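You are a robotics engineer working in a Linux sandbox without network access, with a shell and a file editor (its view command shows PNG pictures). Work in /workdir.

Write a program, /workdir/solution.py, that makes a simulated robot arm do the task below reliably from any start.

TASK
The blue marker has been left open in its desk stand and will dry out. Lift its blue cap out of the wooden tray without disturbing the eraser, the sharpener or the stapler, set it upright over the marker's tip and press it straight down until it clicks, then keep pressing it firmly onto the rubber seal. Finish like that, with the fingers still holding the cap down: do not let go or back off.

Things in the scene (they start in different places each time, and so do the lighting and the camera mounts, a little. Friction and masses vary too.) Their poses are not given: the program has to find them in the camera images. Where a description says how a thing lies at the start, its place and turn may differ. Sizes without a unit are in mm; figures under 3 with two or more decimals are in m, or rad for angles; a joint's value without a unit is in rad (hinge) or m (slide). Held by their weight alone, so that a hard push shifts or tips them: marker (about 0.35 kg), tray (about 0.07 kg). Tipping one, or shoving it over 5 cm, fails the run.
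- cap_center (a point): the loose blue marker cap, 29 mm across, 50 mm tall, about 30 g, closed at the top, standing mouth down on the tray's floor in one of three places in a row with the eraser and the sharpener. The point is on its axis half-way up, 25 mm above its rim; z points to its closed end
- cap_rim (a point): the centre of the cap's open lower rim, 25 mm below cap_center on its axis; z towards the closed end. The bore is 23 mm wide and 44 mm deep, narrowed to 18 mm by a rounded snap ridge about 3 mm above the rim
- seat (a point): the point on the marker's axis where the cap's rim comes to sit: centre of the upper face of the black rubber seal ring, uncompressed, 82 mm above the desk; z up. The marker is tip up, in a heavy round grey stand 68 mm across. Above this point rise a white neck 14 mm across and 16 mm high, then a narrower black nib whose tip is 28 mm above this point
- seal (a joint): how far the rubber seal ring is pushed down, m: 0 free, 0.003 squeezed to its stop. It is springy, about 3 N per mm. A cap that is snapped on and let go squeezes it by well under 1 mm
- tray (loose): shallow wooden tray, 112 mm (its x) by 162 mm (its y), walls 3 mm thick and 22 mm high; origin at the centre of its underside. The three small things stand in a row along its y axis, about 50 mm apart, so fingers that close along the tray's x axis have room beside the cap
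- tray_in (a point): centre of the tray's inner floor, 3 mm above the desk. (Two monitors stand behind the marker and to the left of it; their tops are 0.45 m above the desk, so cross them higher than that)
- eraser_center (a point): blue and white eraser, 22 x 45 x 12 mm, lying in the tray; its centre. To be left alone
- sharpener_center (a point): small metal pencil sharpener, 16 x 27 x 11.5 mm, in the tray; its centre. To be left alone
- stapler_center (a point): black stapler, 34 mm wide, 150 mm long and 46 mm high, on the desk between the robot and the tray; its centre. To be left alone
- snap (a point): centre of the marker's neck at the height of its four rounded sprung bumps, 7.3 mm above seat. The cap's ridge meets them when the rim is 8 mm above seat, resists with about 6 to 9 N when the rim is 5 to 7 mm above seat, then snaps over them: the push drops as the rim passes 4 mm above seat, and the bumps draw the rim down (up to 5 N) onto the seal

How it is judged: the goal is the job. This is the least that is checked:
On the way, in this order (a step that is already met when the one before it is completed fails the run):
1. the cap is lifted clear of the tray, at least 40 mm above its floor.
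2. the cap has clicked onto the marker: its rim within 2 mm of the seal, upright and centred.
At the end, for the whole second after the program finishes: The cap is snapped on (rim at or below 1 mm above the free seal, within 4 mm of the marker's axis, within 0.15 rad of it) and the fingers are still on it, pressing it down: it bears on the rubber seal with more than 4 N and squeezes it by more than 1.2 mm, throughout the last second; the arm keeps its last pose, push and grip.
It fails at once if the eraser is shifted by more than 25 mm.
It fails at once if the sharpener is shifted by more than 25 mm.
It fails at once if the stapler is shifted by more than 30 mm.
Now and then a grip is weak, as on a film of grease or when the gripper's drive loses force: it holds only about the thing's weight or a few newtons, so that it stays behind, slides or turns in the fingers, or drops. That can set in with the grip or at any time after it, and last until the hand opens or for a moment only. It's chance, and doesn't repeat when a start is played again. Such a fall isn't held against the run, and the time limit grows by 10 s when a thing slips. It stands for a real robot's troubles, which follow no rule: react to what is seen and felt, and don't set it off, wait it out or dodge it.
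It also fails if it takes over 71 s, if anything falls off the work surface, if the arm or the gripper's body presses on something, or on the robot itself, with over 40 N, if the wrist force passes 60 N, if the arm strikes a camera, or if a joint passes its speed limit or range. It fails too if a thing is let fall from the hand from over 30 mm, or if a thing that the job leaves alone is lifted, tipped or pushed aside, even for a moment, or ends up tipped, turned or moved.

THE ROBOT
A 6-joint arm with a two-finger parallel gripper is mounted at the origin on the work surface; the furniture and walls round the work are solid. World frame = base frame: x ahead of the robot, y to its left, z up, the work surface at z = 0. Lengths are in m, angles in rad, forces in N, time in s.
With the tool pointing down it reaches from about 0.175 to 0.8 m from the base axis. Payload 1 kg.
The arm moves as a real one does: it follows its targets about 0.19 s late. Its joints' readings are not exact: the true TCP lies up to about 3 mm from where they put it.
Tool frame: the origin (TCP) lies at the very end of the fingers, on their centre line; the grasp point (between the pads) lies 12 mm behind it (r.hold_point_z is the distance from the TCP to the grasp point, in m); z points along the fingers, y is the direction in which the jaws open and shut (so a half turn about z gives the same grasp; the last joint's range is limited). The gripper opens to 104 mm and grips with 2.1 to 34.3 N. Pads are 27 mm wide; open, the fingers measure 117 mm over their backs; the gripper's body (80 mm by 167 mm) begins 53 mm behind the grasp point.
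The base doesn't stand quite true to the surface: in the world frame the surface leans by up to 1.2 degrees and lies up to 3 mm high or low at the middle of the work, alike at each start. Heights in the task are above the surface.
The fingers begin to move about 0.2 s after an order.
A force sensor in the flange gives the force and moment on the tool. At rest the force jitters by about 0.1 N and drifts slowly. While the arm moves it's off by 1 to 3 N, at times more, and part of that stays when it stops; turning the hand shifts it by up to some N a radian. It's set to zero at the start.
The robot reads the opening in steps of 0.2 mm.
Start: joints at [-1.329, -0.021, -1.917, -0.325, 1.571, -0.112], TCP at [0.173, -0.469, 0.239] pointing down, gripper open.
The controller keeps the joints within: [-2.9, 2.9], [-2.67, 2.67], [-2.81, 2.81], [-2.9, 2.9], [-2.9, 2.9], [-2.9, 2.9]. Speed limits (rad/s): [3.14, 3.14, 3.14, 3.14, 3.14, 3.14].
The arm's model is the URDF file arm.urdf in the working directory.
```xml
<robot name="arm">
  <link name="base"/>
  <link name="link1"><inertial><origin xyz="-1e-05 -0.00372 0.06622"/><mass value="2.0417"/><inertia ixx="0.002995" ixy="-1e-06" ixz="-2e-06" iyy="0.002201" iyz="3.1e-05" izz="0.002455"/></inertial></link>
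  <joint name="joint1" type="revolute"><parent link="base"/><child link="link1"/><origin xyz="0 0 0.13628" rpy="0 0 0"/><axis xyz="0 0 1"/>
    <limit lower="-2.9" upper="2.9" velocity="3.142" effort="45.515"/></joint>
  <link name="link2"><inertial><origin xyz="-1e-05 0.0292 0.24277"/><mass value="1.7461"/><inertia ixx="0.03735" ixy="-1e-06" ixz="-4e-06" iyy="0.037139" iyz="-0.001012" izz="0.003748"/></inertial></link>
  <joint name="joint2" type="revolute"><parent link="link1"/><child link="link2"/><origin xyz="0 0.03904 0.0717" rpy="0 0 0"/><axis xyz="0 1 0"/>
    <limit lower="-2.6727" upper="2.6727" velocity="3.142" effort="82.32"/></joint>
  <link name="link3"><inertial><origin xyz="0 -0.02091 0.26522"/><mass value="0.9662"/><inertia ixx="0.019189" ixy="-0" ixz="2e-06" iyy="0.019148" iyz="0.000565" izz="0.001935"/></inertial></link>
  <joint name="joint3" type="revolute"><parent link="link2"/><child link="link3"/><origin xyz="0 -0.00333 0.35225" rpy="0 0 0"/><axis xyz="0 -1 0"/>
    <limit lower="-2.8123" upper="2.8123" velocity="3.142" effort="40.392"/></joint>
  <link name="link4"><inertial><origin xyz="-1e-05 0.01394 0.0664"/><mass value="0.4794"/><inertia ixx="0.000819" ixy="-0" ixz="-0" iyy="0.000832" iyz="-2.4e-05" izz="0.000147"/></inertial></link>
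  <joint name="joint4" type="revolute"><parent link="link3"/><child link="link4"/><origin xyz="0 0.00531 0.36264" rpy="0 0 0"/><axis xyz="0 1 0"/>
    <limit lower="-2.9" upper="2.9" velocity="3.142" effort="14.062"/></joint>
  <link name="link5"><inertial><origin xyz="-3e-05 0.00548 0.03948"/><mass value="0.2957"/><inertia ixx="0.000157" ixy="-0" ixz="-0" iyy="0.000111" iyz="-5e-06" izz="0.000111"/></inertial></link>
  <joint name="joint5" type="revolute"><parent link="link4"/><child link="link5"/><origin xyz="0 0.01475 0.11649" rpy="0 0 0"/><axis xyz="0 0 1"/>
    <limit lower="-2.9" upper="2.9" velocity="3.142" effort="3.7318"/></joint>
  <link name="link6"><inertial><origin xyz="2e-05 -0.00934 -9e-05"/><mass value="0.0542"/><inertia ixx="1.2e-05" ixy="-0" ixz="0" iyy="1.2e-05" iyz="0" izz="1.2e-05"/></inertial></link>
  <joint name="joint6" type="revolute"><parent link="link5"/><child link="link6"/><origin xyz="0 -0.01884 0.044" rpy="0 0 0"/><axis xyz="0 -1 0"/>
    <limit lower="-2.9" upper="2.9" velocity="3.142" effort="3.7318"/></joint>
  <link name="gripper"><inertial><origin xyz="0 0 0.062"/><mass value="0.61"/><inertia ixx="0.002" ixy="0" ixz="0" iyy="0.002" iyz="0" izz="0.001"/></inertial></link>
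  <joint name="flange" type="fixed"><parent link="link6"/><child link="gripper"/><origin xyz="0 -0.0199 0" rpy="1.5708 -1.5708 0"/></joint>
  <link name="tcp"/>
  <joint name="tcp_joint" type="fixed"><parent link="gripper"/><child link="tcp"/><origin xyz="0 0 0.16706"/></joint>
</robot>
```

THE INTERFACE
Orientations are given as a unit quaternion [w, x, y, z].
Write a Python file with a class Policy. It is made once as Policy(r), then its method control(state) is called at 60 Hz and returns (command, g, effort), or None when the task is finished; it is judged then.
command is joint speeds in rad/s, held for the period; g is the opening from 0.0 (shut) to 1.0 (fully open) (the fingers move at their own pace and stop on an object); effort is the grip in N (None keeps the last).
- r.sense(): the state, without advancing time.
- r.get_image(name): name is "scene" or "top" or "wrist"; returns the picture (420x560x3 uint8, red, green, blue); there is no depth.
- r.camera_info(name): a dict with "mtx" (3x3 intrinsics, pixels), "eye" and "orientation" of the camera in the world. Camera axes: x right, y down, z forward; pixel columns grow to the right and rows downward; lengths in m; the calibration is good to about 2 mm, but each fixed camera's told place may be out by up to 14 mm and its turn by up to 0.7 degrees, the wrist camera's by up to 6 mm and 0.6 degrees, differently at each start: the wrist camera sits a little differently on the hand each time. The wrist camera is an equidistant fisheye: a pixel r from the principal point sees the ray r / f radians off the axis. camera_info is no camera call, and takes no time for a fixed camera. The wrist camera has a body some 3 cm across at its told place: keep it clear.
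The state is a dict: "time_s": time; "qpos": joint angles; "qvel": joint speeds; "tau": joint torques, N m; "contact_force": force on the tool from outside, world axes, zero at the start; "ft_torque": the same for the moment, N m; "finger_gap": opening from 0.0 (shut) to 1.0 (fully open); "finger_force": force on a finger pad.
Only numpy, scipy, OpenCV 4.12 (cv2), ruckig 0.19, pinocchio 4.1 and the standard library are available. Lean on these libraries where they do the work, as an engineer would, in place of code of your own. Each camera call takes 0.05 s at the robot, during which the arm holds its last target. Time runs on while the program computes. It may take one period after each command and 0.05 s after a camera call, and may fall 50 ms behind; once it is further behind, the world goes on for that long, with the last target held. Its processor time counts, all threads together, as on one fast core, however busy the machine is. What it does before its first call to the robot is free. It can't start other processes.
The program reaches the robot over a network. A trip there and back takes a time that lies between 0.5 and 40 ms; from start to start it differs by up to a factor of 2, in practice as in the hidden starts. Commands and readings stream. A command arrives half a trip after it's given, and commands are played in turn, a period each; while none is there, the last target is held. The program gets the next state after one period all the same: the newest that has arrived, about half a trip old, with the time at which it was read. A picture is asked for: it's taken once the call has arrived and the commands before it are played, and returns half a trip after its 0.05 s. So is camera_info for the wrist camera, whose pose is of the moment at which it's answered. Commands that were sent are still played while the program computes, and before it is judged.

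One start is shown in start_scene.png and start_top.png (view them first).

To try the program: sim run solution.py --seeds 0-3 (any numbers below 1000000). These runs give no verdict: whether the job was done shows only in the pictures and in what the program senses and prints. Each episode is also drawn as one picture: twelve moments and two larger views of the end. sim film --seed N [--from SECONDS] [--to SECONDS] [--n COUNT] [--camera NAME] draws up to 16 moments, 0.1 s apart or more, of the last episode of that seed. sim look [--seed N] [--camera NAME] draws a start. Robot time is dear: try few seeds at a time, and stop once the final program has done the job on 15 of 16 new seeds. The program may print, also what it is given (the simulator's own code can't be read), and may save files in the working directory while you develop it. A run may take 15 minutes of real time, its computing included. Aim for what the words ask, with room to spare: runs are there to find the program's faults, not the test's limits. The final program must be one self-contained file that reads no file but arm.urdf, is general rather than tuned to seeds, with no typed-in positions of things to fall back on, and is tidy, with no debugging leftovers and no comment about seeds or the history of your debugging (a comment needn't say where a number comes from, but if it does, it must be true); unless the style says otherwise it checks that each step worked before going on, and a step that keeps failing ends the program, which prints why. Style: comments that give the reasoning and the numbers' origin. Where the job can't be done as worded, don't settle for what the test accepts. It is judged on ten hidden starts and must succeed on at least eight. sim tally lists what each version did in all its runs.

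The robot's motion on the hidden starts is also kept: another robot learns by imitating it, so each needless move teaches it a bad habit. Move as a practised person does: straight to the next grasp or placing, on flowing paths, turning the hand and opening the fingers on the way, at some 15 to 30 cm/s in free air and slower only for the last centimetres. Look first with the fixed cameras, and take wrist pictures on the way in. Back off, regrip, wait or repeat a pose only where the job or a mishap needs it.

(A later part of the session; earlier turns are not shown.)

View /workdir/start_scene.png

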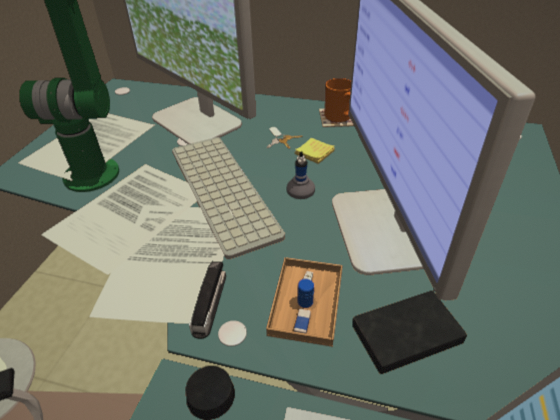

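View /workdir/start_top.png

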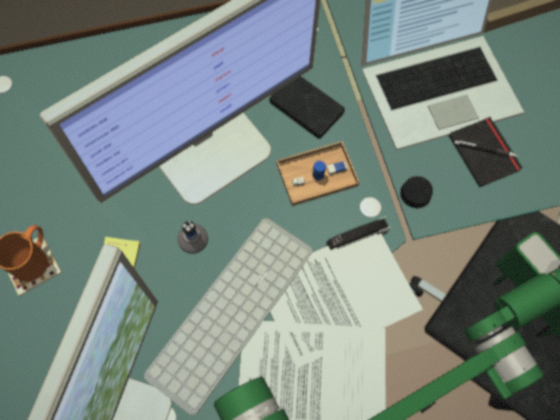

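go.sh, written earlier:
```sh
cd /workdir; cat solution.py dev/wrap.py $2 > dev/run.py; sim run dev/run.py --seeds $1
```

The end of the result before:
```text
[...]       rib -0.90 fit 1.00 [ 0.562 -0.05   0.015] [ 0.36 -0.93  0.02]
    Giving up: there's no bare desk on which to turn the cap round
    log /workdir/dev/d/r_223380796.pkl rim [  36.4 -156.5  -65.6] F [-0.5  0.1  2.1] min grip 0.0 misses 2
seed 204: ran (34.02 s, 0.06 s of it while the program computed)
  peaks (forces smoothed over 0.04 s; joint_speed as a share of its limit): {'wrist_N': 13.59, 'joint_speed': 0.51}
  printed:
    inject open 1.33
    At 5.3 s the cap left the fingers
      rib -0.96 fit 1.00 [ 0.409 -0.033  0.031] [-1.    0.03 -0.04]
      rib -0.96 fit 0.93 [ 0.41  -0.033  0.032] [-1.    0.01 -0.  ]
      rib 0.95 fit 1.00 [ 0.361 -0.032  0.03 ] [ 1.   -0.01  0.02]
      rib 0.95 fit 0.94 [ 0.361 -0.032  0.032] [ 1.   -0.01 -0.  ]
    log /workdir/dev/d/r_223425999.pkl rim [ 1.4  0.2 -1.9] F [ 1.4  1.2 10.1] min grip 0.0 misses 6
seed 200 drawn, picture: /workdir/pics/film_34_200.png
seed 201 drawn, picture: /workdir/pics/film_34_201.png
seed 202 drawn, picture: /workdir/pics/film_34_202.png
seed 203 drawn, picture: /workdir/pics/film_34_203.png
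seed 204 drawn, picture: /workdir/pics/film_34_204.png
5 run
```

```bash
cd /workdir; cat -n solution.py | sed -n 1,520p
```

```bash
cd /workdir; cat -n solution.py | sed -n '521,$p'
```

```bash
cd /workdir; cat dev/go.sh dev/wrap.py dev/i_8.py dev/i_drop.py dev/show.py; sim tally
```

```text
     1	"""Put the blue cap on the marker and keep it pressed onto the seal.
     2	
     3	The scene camera places the tray, the cap, the marker and the monitor behind it to a
     4	couple of centimetres. Wrist pictures taken on the way in are then matched to edge models
     5	of the fingers, the cap and the marker, in one filter that also learns how the camera sits
     6	on the hand. At the end the held cap and the marker are in the same pictures, so the errors
     7	of the mount and of the joint readings drop out of their alignment. That has to be good to
     8	2 mm: an 18 mm ridge goes over a 14 mm neck.
     9	
    10	The hand leans about its jaw axis. The marker can stand within a few centimetres of a
    11	monitor, where an upright hand has no room, and the lean also lets the wrist camera see
    12	under the cap.
    13	
    14	Units are m, rad, N and s.
    15	"""
    16	import copy
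    17	import itertools
    18	from collections import deque, namedtuple
    19	
    20	import cv2
    21	import numpy as np
    22	import pinocchio as pin
    23	import ruckig
    24	from scipy.interpolate import CubicHermiteSpline
    25	from scipy.ndimage import gaussian_filter1d
    26	from scipy.spatial.transform import Rotation
    27	
    28	cv2.setNumThreads(1)  # all threads' time is charged to the robot's clock
    29	
    30	DT = 1 / 60
    31	EX, EY, EZ = np.eye(3)
    32	
    33	# Given in the task.
    34	START_JOINTS = np.array([-1.329, -0.021, -1.917, -0.325, 1.571, -0.112])
    35	JOINT_LIMITS = np.array([2.9, 2.67, 2.81, 2.9, 2.9, 2.9])
    36	REACH = 0.8
    37	PICTURE_AGE = 0.05  # a picture is taken at the start of the 0.05 s that its call lasts
    38	FULL_OPENING, PAD_HALF_WIDTH, FLANGE_TO_TCP = 0.104, 0.0135, 0.167
    39	CAP_RADIUS, CAP_HEIGHT = 0.0145, 0.050
    40	TRAY_SIZE, TRAY_WALL, TRAY_FLOOR = (0.112, 0.162), 0.022, 0.003
    41	STAND_RADIUS, SEAT_HEIGHT, NIB_HEIGHT, SEAL_TRAVEL = 0.034, 0.082, 0.028, 0.003
    42	STAPLER_HEIGHT, MONITOR_HEIGHT = 0.046, 0.45
    43	
    44	# Edges that show in wrist pictures, as (radius, height), fitted to pictures from many sides.
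    45	CAP_RIM, CAP_TOP = (0.014, 0.0), (0.013, 0.0489)
    46	CAP_SIDE_RADIUS, CAP_RIB_RADIUS, CAP_RIBS = 0.01415, 0.01445, (0.029, 0.039)
    47	STAND_FOOT = (STAND_RADIUS, 0.001)
    48	BARREL_FOOT, BARREL_BAND = (0.0125, 0.035), (0.0125, 0.050)
    49	SEAL_FOOT, NIB_FOOT = (0.0141, 0.0769), (0.0041, 0.0983)
    50	PAD_END = -0.002  # tool z
    51	MONITOR_UNDERSIDE = 0.125  # triangulated in wrist pictures
    52	
    53	# Points over the hand's bulk, in the tool frame. The body's 80 mm are, in the pictures, a
    54	# case 40 mm thick and a bracket on the side away from the camera.
    55	HAND_BULK = np.array([
    56	    *itertools.product((-0.02, 0, 0.02), np.linspace(-0.0835, 0.0835, 9), (-0.065, -0.11, -0.15)),  # case
    57	    *itertools.product((-0.06, -0.04), (-0.02, 0, 0.02), (-0.09, -0.11)),  # bracket
    58	    *itertools.product((0.06, 0.09), (-0.04, -0.01), (-0.13, -0.16)),  # wrist camera
    59	    *itertools.product((-0.035, 0.035), (-0.035, 0.035), (-0.2, -0.25))])  # wrist
    60	
    61	# At this lean the bracket reaches only 60 cos 30 - 90 sin 30 = 7 mm past the TCP.
    62	LEAN = np.radians(30)
    63	HALF_LEAN = np.radians(45)  # for a lying cap: it's gripped leaning one way, and upright leaning the other
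    64	GRIP_DEPTH = 0.022  # TCP under the cap's top; the fingers' low corners then clear the tray's wall
    65	GRIP_FORCE = 30.0
    66	APPROACH_OPENING = 0.052  # 11 mm to spare on each side of the cap
    67	PRESS_FORCE = 12.0  # the 9 N that squeeze the seal to its stop, and the sensor's 3 N of error
    68	BUMP_FORCE = 12.0  # well over the sensor's error in motion, well under the 40 N allowed
    69	FREE_SPEED = 0.25
    70	TRAVEL_HEIGHT = 0.17  # a held cap's rim then passes over the marker's tip
    71	
    72	
    73	class Mishap(Exception):
    74	    """A step didn't work, but the job can be taken up again."""
    75	
    76	
    77	class GiveUp(Exception):
    78	    """The job can't go on."""
    79	
    80	
    81	def heading(angle):
    82	    return np.array([np.cos(angle), np.sin(angle), 0.0])
    83	
    84	
    85	def bearing(v):
    86	    return np.arctan2(v[..., 1], v[..., 0])
    87	
    88	
    89	def wrap(angle):
    90	    return (angle + np.pi) % (2 * np.pi) - np.pi
    91	
    92	
    93	def unit(v):
    94	    return v / np.linalg.norm(v, axis=-1, keepdims=True)
    95	
    96	
    97	def transform(pose, points):
    98	    return points @ pose.rotation.T + pose.translation
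    99	
   100	
   101	def standing(point):
   102	    return pin.SE3(np.eye(3), point)
   103	
   104	
   105	def lying(centre, angle):
   106	    """A cap on its side, its closed end towards the bearing `angle`."""
   107	    return pin.SE3(pin.rpy.rpyToMatrix(0, np.pi / 2, angle), centre - CAP_HEIGHT / 2 * heading(angle))
   108	
   109	
   110	def is_lying(cap):
   111	    return cap.rotation[2, 2] < 0.7
   112	
   113	
   114	# ------------------------------------------------------------------------------ colours
   115	
   116	def blueness(rgb):
   117	    """Up to 0.4 on the cap and the barrel, 0 on all that isn't blue; shadows barely change it."""
   118	    r, g, b = np.moveaxis(rgb, -1, 0)
   119	    return np.clip((b - np.maximum(r, g)) / (b + 10), 0, 0.4)
   120	
   121	
   122	def warmth(rgb):
   123	    """Near 0.5 on wood, 0 on grey, negative on the green desk."""
   124	    return (rgb[..., 0] - rgb[..., 2]) / (rgb[..., 0] + 10)
   125	
   126	
   127	def greyness(rgb):
   128	    """About -0.3 on the green desk, 0 on grey things."""
   129	    return 1.5 * (rgb[..., 0] - rgb[..., 1]) / (rgb[..., 1] + 10)
   130	
   131	
   132	def darkness(rgb):
   133	    return -0.25 * np.log(rgb.mean(-1) + 10)
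   134	
   135	
   136	def outlines(mask):
   137	    return cv2.findContours(mask.astype(np.uint8), cv2.RETR_EXTERNAL, cv2.CHAIN_APPROX_SIMPLE)[0]
   138	
   139	
   140	# ------------------------------------------------------------------------------ scene camera
   141	
   142	def camera_pose(info):
   143	    return pin.SE3(Rotation.from_quat(np.roll(info["orientation"], -1)).as_matrix(), np.array(info["eye"]))
   144	
   145	
   146	def on_level(camera, normalised, height):
   147	    """Where the rays through normalised image points meet a level plane."""
   148	    rays = np.concatenate([normalised, np.ones_like(normalised[..., :1])], -1) @ camera.rotation.T
   149	    return camera.translation + rays * (height - camera.translation[2]) / rays[..., 2:]
   150	
   151	
   152	class FixedView:
   153	    """A white-balanced picture from a fixed camera."""
   154	
   155	    def __init__(self, image, info):
   156	        rgb = cv2.GaussianBlur(image, (0, 0), 0.8).astype(np.float32)
   157	        # The brightest things on the desk are paper and pale plastic, so they define white.
   158	        sample = rgb[::3, ::3].reshape(-1, 3)
   159	        white = np.median(sample[sample[:, 1] >= np.percentile(sample[:, 1], 95)], 0)
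   160	        self.rgb = rgb * (white.mean() / white).astype(np.float32)
   161	        self.mtx, self.pose = np.array(info["mtx"]), camera_pose(info)
   162	
   163	    def on_level(self, pixels, height):
   164	        return on_level(self.pose, (np.asarray(pixels) - self.mtx[:2, 2]) / np.diag(self.mtx)[:2], height)
   165	
   166	    def colours(self, points):
   167	        """Of a grid of world points; black outside the picture."""
   168	        p = transform(self.pose.inverse(), points) @ self.mtx.T
   169	        return cv2.remap(self.rgb, (p[..., :2] / p[..., 2:]).astype(np.float32), None, cv2.INTER_LINEAR)
   170	
   171	
   172	class Monitor(namedtuple("Monitor", "point normal")):
   173	    """The upright plane of the screen behind the marker."""
   174	
   175	    def distance(self, points):
   176	        return (points - self.point) @ self.normal
   177	
   178	    def keep_off(self, point, margin):
   179	        return point + max(margin - self.distance(point), 0) * self.normal
   180	
   181	
   182	def find_monitor(view, screen):
   183	    """The monitor's plane, from the top edge of its screen.
   184	
   185	    Cast onto the level of that edge, the edge stays where it is and all the rest of the
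   186	    screen falls short of it, so it's the side of the hull that spans the largest triangle
   187	    with the camera.
   188	    """
   189	    cast = view.on_level(screen[:, 0], MONITOR_HEIGHT - 0.015)  # less the frame round the screen
   190	    hull = cv2.approxPolyDP(cv2.convexHull(cast[:, :2].astype(np.float32)), 0.005, True)[:, 0]
   191	    here = np.c_[hull - view.pose.translation[:2], np.zeros(len(hull))]
   192	    there = np.roll(here, -1, 0)
   193	    i = np.argmax(np.abs(np.cross(here, there)[:, 2]))
   194	    normal = unit(np.cross(there[i] - here[i], EZ))
   195	    return Monitor(np.r_[hull[i], 0], normal * -np.sign(normal @ here[i]))
   196	
   197	
   198	def find_tray(view):
   199	    """The wood-coloured patch of the tray's size: its outline, and the bearing of its long side."""
   200	    best, least, warm = None, 0.06, warmth(view.rgb)
   201	    for level in (0.1, 0.2, 0.3):  # glare pales the wood, so no one threshold suits all lighting
   202	        for outline in outlines(warm > level):
   203	            if cv2.contourArea(outline) < 500:
   204	                continue
   205	            hull = cv2.convexHull(outline)
   206	            _, size, angle = cv2.minAreaRect(view.on_level(hull[:, 0], TRAY_WALL / 2)[:, :2].astype(np.float32))
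   207	            misfit = np.abs(np.sort(size) - TRAY_SIZE).sum()
   208	            if misfit < least:
   209	                best, least = (hull, np.radians(angle + 90 * (size[1] > size[0]))), misfit
   210	    return best
   211	
   212	
   213	Layout = namedtuple("Layout", "cap row marker monitor")
   214	
   215	
   216	def survey(view):
   217	    """Rough places of the cap's rim and the marker's foot, the bearing of the tray's row, the monitor."""
   218	    tray, blue = find_tray(view), blueness(view.rgb)
   219	    patches = outlines((blue > 0.12) & (view.rgb[..., 2] > 105))
   220	    if tray is None or not patches:
   221	        return None
   222	    screen = cv2.convexHull(max(patches, key=cv2.contourArea))
   223	    in_tray, on_screen = np.zeros((2, *blue.shape), np.uint8)
   224	    cv2.fillConvexPoly(in_tray, tray[0], 1)
   225	    cv2.fillConvexPoly(on_screen, screen, 1)
   226	    blue = np.maximum(blue - 0.1, 0)  # what glare and a poor white balance can add
   227	    # Averaged over about its own size, the cap outweighs the eraser's smaller sleeve.
   228	    _, cap_level, _, cap = cv2.minMaxLoc(cv2.GaussianBlur(blue, (0, 0), 6), in_tray)
   229	    # The barrel is the only patch of dark blue away from the tray and within the arm's reach.
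   230	    blue[(view.rgb[..., 1] > 95) | (cv2.dilate(in_tray | on_screen, np.ones((7, 7))) > 0)] = 0
   231	    cv2.circle(blue, cap, 22, 0, -1)
   232	    rows, columns = np.nonzero(blue)
   233	    far = np.linalg.norm(view.on_level(np.c_[columns, rows], BARREL_BAND[1]), axis=1) > REACH
   234	    blue[rows[far], columns[far]] = 0
   235	    _, barrel_level, _, barrel = cv2.minMaxLoc(cv2.GaussianBlur(blue, (0, 0), 4))
   236	    if min(cap_level, barrel_level) < 0.015:
   237	        return None
   238	    cap = view.on_level(cap, TRAY_FLOOR + CAP_HEIGHT / 2) - CAP_HEIGHT / 2 * EZ
   239	    marker = view.on_level(barrel, BARREL_BAND[1]) * [1, 1, 0]
   240	    return Layout(cap, tray[1], marker, find_monitor(view, screen))
   241	
   242	
   243	def bare_spots(view, middle):
   244	    """Places within 15 cm of `middle` that have 3 cm of bare desk round them, the roomiest first."""
   245	    step = 0.005
   246	    offsets = np.arange(-0.15, 0.15, step)
   247	    grid = np.stack(np.meshgrid(middle[0] + offsets, middle[1] + offsets, [0.0]), -1)[:, :, 0]
   248	    bare = np.pad(greyness(view.colours(grid)) < -0.12, 1).astype(np.uint8)
   249	    room = (step * cv2.distanceTransform(bare, cv2.DIST_L2, 5))[1:-1:3, 1:-1:3].ravel()
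   250	    order = np.argsort(-room)
   251	    return grid[::3, ::3].reshape(-1, 3)[order[room[order] > 0.03]]
   252	
   253	
   254	# ------------------------------------------------------------------------------ edge models
   255	
   256	# A run of model edge points, their tangents, and the direction in which `cue` rises.
   257	Edge = namedtuple("Edge", "points tangents rising cue")
   258	
   259	
   260	def line(start, end, count, rising, cue):
   261	    points = np.linspace(start, end, count)
   262	    return Edge(points, np.tile(unit(points[-1] - points[0]), (count, 1)), np.tile(rising, (count, 1)), cue)
   263	
   264	
   265	def arc(radius, height, middle, half_angle, count, rising=EZ, cue=None):
   266	    """Part of a circle about z, centred on the bearing `middle`."""
   267	    angles = middle + np.linspace(-half_angle, half_angle, count)
   268	    radial = np.c_[np.cos(angles), np.sin(angles), np.zeros(count)]
   269	    return Edge(radius * radial + height * EZ, np.cross(EZ, radial), np.tile(rising, (count, 1)), cue)
   270	
   271	
   272	def flanks(radius, low, high, eye, count, cue):
   273	    """The two outlines of a cylinder about z, seen from `eye`."""
   274	    spread = np.arccos(min(radius / np.hypot(*eye[:2]), 1))
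   275	    sides = heading(bearing(eye) - spread), heading(bearing(eye) + spread)
   276	    return [line(radius * s + low * EZ, radius * s + high * EZ, count, -s, cue) for s in sides]
   277	
   278	
   279	def finger_edges(opening):
   280	    """The end and the far side of each black pad, in the tool frame.
   281	
   282	    They're the pads' outline only while the camera, 24 mm off centre, is between them.
   283	    """
   284	    x, z, edges = PAD_HALF_WIDTH, PAD_END, []
   285	    for y in (-opening / 2, opening / 2):
   286	        edges.append(line([0.8 * x, y, z], [-0.8 * x, y, z], 10, -EZ, darkness))
   287	        edges.append(line([-x, y, z - 0.003], [-x, y, z - 0.028], 10, EX, darkness))
   288	    return edges
   289	
   290	
   291	def cap_edges(eye):
   292	    """The cap's outline, in a frame at the centre of its rim. An end whose face shows ends in its far half."""
   293	    near = bearing(eye)
   294	    return [arc(*CAP_RIM, near + np.pi * (eye[2] < 0), 1.2, 20, EZ, blueness),
   295	            arc(*CAP_TOP, near + np.pi * (eye[2] > CAP_HEIGHT), 1.2, 16, -EZ, blueness),
   296	            *flanks(CAP_SIDE_RADIUS, 0.003, 0.025, eye, 12, blueness),
   297	            *flanks(CAP_RIB_RADIUS, *CAP_RIBS, eye, 4, blueness)]
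   298	
   299	
   300	def marker_edges(eye):
   301	    """The stand's foot and the marker's changes of colour, in a frame on the desk under it."""
   302	    near = bearing(eye)
   303	    return [arc(*STAND_FOOT, near, 1.5, 36, EZ, greyness),
   304	            arc(*BARREL_FOOT, near, 1.0, 10, EZ, blueness),
   305	            arc(*BARREL_BAND, near, 1.0, 10, EZ, blueness),
   306	            arc(*SEAL_FOOT, near, 1.1, 14, -EZ, blueness),
   307	            *flanks(SEAL_FOOT[0], SEAL_FOOT[1] - 0.003, SEAL_FOOT[1] + 0.004, eye, 6, darkness),
   308	            arc(*NIB_FOOT, near, 1.0, 5, EZ, darkness),
   309	            *flanks(NIB_FOOT[0], NIB_FOOT[1] + 0.001, NIB_FOOT[1] + 0.004, eye, 3, darkness)]
   310	
   311	
   312	CAP_HULL = np.vstack([arc(CAP_RADIUS, z, 0, np.pi, 16).points for z in (0, CAP_HEIGHT)])
   313	
   314	
   315	# ------------------------------------------------------------------------------ wrist camera
   316	
   317	def edge_shift(rgb, cues, pixels, normals, reach):
   318	    """The shift of a whole outline, within `reach` pixels, that lays most of it on edges."""
   319	    size = 2 * reach + 1
   320	    corner = np.floor(pixels.min(0)).astype(int) - reach - 3
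   321	    extent = np.ceil(pixels.max(0)).astype(int) + reach + 4 - corner
   322	    patch = cv2.getRectSubPix(rgb, tuple(extent), tuple(corner + (extent - 1) / 2))
   323	    # Blurring leaves an outline a pixel or two of slack for a wrong scale or tilt.
   324	    slopes = {cue: np.gradient(cv2.GaussianBlur(cue(patch), (0, 0), 1.3)) for cue in set(cues)}
   325	    votes = np.zeros((size, size), np.float32)
   326	    for cue, (u, v), (nu, nv) in zip(cues, np.rint(pixels).astype(int) - corner - reach, normals):
   327	        down, across = (s[v:v + size, u:u + size] for s in slopes[cue])
   328	        votes += np.clip(nu * across + nv * down, -0.01, 0.035)  # so that no one strong edge wins
   329	    return np.array(cv2.minMaxLoc(votes)[3], float) - reach
   330	
   331	
   332	def edge_offsets(rgb, cues, pixels, normals, reach):
   333	    """Distance along each normal to the picture's edge, in pixels; NaN where there's none."""
   334	    step, skirt = 0.5, 5  # the picture's blur dies out within 5 steps of an edge
   335	    along = np.arange(-int(reach / step) - skirt, int(reach / step) + skirt + 1) * step
   336	    grid = pixels[:, None] + normals[:, None] * along[:, None]
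   337	    sideways = normals[:, None, ::-1] * [1, -1]
   338	    profiles = sum(cv2.remap(rgb, (grid + k * sideways).astype(np.float32), None, cv2.INTER_LINEAR)
   339	                   for k in (-1, 0, 1)) / 3
   340	    level = np.empty(profiles.shape[:2])
   341	    for cue in set(cues):
   342	        level[cues == cue] = cue(profiles[cues == cue])
   343	    rise = (np.roll(level, -2, 1) - np.roll(level, 2, 1))[:, skirt:-skirt]
   344	    best = np.argmax(rise * np.exp(-0.5 * (along[skirt:-skirt] / reach) ** 2), 1)
   345	    rows = np.arange(len(pixels))
   346	    # The cues aren't linear in colour, so they only pick the edge. Its exact place comes
   347	    # from the share of the window round it that has the far side's colour.
   348	    window = profiles[rows[:, None], best[:, None] + np.arange(2 * skirt + 1)]
   349	    first, last = window[:, :2].mean(1), window[:, -2:].mean(1)
   350	    contrast = np.sum((last - first) ** 2, 1)
   351	    share = np.einsum("nkc,nc->nk", window - first[:, None], last - first) / (contrast[:, None] + 1e-6)
   352	    offsets = along[best + skirt] + step * np.sum(0.5 - share, 1)
   353	    return np.where((rise[rows, best] > 0.03) & (contrast > 10 ** 2), offsets, np.nan)
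   354	
   355	
   356	Shot = namedtuple("Shot", "rgb hand velocity opening")
   357	
   358	
   359	class Tracker:
   360	    """An iterated Kalman filter over four poses, fed by edges in wrist pictures.
   361	
   362	    "mount" is the camera in the tool frame, "hand" the tool in the world at the moment
   363	    of the picture, "marker" is in the world, and "cap" is in the world or, while it's
   364	    held, in the tool frame. Each has six error states: a shift, and a turn about its own
   365	    origin, both in its parent's axes.
   366	    """
   367	
   368	    STATES = {name: slice(6 * i, 6 * i + 6) for i, name in enumerate(("mount", "hand", "cap", "marker"))}
   369	
   370	    def __init__(self, mtx, mount):
   371	        self.mtx, self.poses, self.cov, self.held, self.shot = mtx, {}, np.eye(24), False, None
   372	        self.place("mount", mount, [0.003] * 3 + [0.005] * 3)  # half the task's error bounds
   373	
   374	    def fork(self):
   375	        """A copy on which to try out a guess."""
   376	        twin = copy.copy(self)
   377	        twin.poses, twin.cov = dict(self.poses), self.cov.copy()
   378	        return twin
   379	
   380	    def place(self, name, pose, sigmas):
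   381	        """Forget what's known of a pose and start again from a guess."""
   382	        states = self.STATES[name]
   383	        self.poses[name] = pose
   384	        self.cov[states, :] = self.cov[:, states] = 0
   385	        self.loosen(name, sigmas)
   386	
   387	    def loosen(self, name, sigmas=(0,) * 6, slide=(0, 0, 0)):
   388	        """Allow for a pose having changed: by `sigmas` in each state, and along `slide`."""
   389	        states, slide = self.STATES[name], np.r_[slide, 0, 0, 0]
   390	        self.cov[states, states] += np.diag(np.square(sigmas)) + np.outer(slide, slide)
   391	
   392	    def grip(self, hand):
   393	        """Move the cap into the tool frame. The flat pads centre it and square it up."""
   394	        cap, states = hand.inverse() * self.poses["cap"], self.STATES["cap"]
   395	        axis = cap.rotation[:, 2]
   396	        self.poses["cap"] = pin.SE3(pin.rpy.rotate("y", np.arctan2(axis[0], axis[2])), cap.translation * [1, 0, 1])
   397	        change = np.eye(24)
   398	        change[states, states] = np.diag([1, 0, 1, 0, 1, 0]) @ np.kron(np.eye(2), hand.rotation.T)
   399	        self.cov = change @ self.cov @ change.T
   400	        self.loosen("cap", [3e-4, 3e-4, 3e-4, 0.003, 0.01, 0.003])
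   401	        self.held = True
   402	
   403	    def release(self, hand):
   404	        """Put the cap back into the world, where it may settle a little."""
   405	        self.place("cap", hand * self.poses["cap"], [0.002, 0.002, 0.003, 0.05, 0.05, 0.05])
   406	        self.held = False
   407	
   408	    def take(self, shot):
   409	        """Start on a new picture."""
   410	        self.shot = shot
   411	        self.place("hand", shot.hand, [1.5e-4] * 3 + [3e-4] * 3)
   412	        self.loosen("hand", slide=0.006 * shot.velocity)  # the picture's moment is known to some ms
   413	
   414	    def project(self, points):
   415	        """Tool-frame points to pixels; the lens is an undistorted equidistant fisheye."""
   416	        p = transform(self.poses["mount"].inverse(), points)
   417	        return cv2.fisheye.distortPoints((p[:, :2] / np.maximum(p[:, 2:], 1e-3))[None], self.mtx, np.zeros(4))[0]
   418	
   419	    def on_level(self, pixels, height):
   420	        normalised = cv2.fisheye.undistortPoints(np.array([pixels], float), self.mtx, np.zeros(4))[0]
   421	        return on_level(self.poses["hand"] * self.poses["mount"], normalised, height)
   422	
   423	    def in_tool(self, name):
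   424	        if name == "fingers":
   425	            return pin.SE3.Identity()
   426	        if name == "cap" and self.held:
   427	            return self.poses["cap"]
   428	        return self.poses["hand"].inverse() * self.poses[name]
   429	
   430	    def eye(self, name):
   431	        """The camera's place in a model's frame."""
   432	        return self.in_tool(name).actInv(self.poses["mount"].translation)
   433	
   434	    def hidden(self, name):
   435	        """A mask of the pixels at which the hand, or what it holds, is in front of `name`."""
   436	        # In the pictures the gripper's body blocks rays that lean 40 degrees or more towards it.
   437	        body = [[-x, side * y, 1] for x, side in ((np.tan(np.radians(39)), 1), (3, -1)) for y in np.linspace(-2, 2, 9)]
   438	        solids = []
   439	        if name != "fingers":
   440	            half, taper = self.shot.opening / 2, ((0, 0), (0.007, 0), (0, -0.06), (0.022, -0.06))
   441	            solids += [[[x, side * (half + y), z] for x in (-PAD_HALF_WIDTH, PAD_HALF_WIDTH) for y, z in taper]
   442	                       for side in (-1, 1)]
   443	        if name == "marker" and self.held:
   444	            solids.append(transform(self.poses["cap"], CAP_HULL))
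   445	        shapes = [self.project(self.poses["mount"].translation + body).astype(np.int32)]
   446	        shapes += [cv2.convexHull(self.project(np.array(solid)).astype(np.int32)) for solid in solids]
   447	        mask = np.zeros(self.shot.rgb.shape[:2], np.uint8)
   448	        for shape in shapes:
   449	            cv2.fillPoly(mask, [shape], 1)
   450	            cv2.polylines(mask, [shape], True, 1, 5)
   451	        return mask
   452	
   453	    def outline(self, name):
   454	        """The model's edge points that should show: points, tangents, rising, cues."""
   455	        if name == "fingers":
   456	            edges = finger_edges(self.shot.opening)
   457	        else:
   458	            edges = (cap_edges if name == "cap" else marker_edges)(self.eye(name))
   459	        parts = [np.vstack(part) for part in zip(*(e[:3] for e in edges))]
   460	        cues = np.array([e.cue for e in edges for _ in e.points])
   461	        pixels = np.rint(self.project(transform(self.in_tool(name), parts[0]))).astype(int)
   462	        mask = self.hidden(name)
   463	        shown = np.all((pixels >= 5) & (pixels < np.array(mask.shape[::-1]) - 5), 1)
   464	        shown[shown] = mask[pixels[shown, 1], pixels[shown, 0]] == 0
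   465	        return [part[shown] for part in (*parts, cues)]
   466	
   467	    def linearise(self, name, points, tangents, rising):
   468	        """The edge points' pixels, their normals, and how far each state moves them along those."""
   469	        pose, tiny = self.in_tool(name), 1e-5
   470	        points = transform(pose, points)
   471	        pixels = self.project(points)
   472	        slope = np.stack([self.project(points + tiny * e) - pixels for e in np.eye(3)], -1) / tiny
   473	        normals = unit(np.einsum("nij,nj->ni", slope, tangents @ pose.rotation.T))[:, ::-1] * [1, -1]
   474	        pull = np.einsum("ni,nij->nj", normals, slope)
   475	        sign = np.where(np.sum(pull * (rising @ pose.rotation.T), 1) < 0, -1, 1)[:, None]
   476	        normals, pull = sign * normals, sign * pull
   477	        jacobian = np.zeros((len(points), 24))
   478	
   479	        def fill(body, sense, points, pull):
   480	            lever = points - self.poses[body].translation
   481	            jacobian[:, self.STATES[body]] = sense * np.c_[pull, np.cross(lever, pull)]
   482	
   483	        fill("mount", -1, points, pull)
   484	        if name == "marker" or (name == "cap" and not self.held):
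   485	            points, pull = transform(self.poses["hand"], points), pull @ self.poses["hand"].rotation.T
   486	            fill("hand", -1, points, pull)
   487	        if name != "fingers":
   488	            fill(name, 1, points, pull)
   489	        return pixels, normals, jacobian
   490	
   491	    def measure(self, name):
   492	        """Fit one model to the picture, and return the share of its points that lie on edges.
   493	
   494	        If that's too small to trust, nothing changes and the share is given as 0.
   495	        """
   496	        before, information, error = dict(self.poses), np.linalg.inv(self.cov), np.zeros(24)
   497	        fit = 0
   498	        for stage, (search, scale) in enumerate(((4, 2.0), (3, 1.0), (2, 0.6), (2, 0.5))):
   499	            if stage < 2:  # other points may show at the place where the first stage finds it
   500	                *model, cues = self.outline(name)
   501	            if len(cues) < 20:
   502	                fit = 0
   503	                break
   504	            pixels, normals, jacobian = self.linearise(name, *model)
   505	            shift = np.zeros(2)
   506	            if stage == 0:
   507	                spread = np.sqrt(np.max(np.sum(jacobian @ self.cov * jacobian, 1)))
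   508	                shift = edge_shift(self.shot.rgb, cues, pixels, normals, int(np.clip(3.5 * spread, 4, 60)))
   509	            offsets = edge_offsets(self.shot.rgb, cues, pixels + shift, normals, search)
   510	            found, offsets = np.isfinite(offsets), np.nan_to_num(offsets)
   511	            fit = np.mean(found & (np.abs(offsets) < 0.8))
   512	            # Cauchy weights. The points scatter by 0.3 pixels, but neighbours share their
   513	            # errors, so each counts as if it were good to 0.7 only.
   514	            weighted = jacobian.T * (found / (1 + (offsets / scale) ** 2) / 0.7 ** 2)
   515	            posterior = information + weighted @ jacobian
   516	            error += np.linalg.solve(posterior, weighted @ (offsets + normals @ shift) - information @ error)
   517	            for body, pose in before.items():
   518	                move = error[self.STATES[body]]
   519	                self.poses[body] = pin.SE3(pin.exp3(move[3:]) @ pose.rotation, pose.translation + move[:3])
   520	        if fit < 0.6:
```

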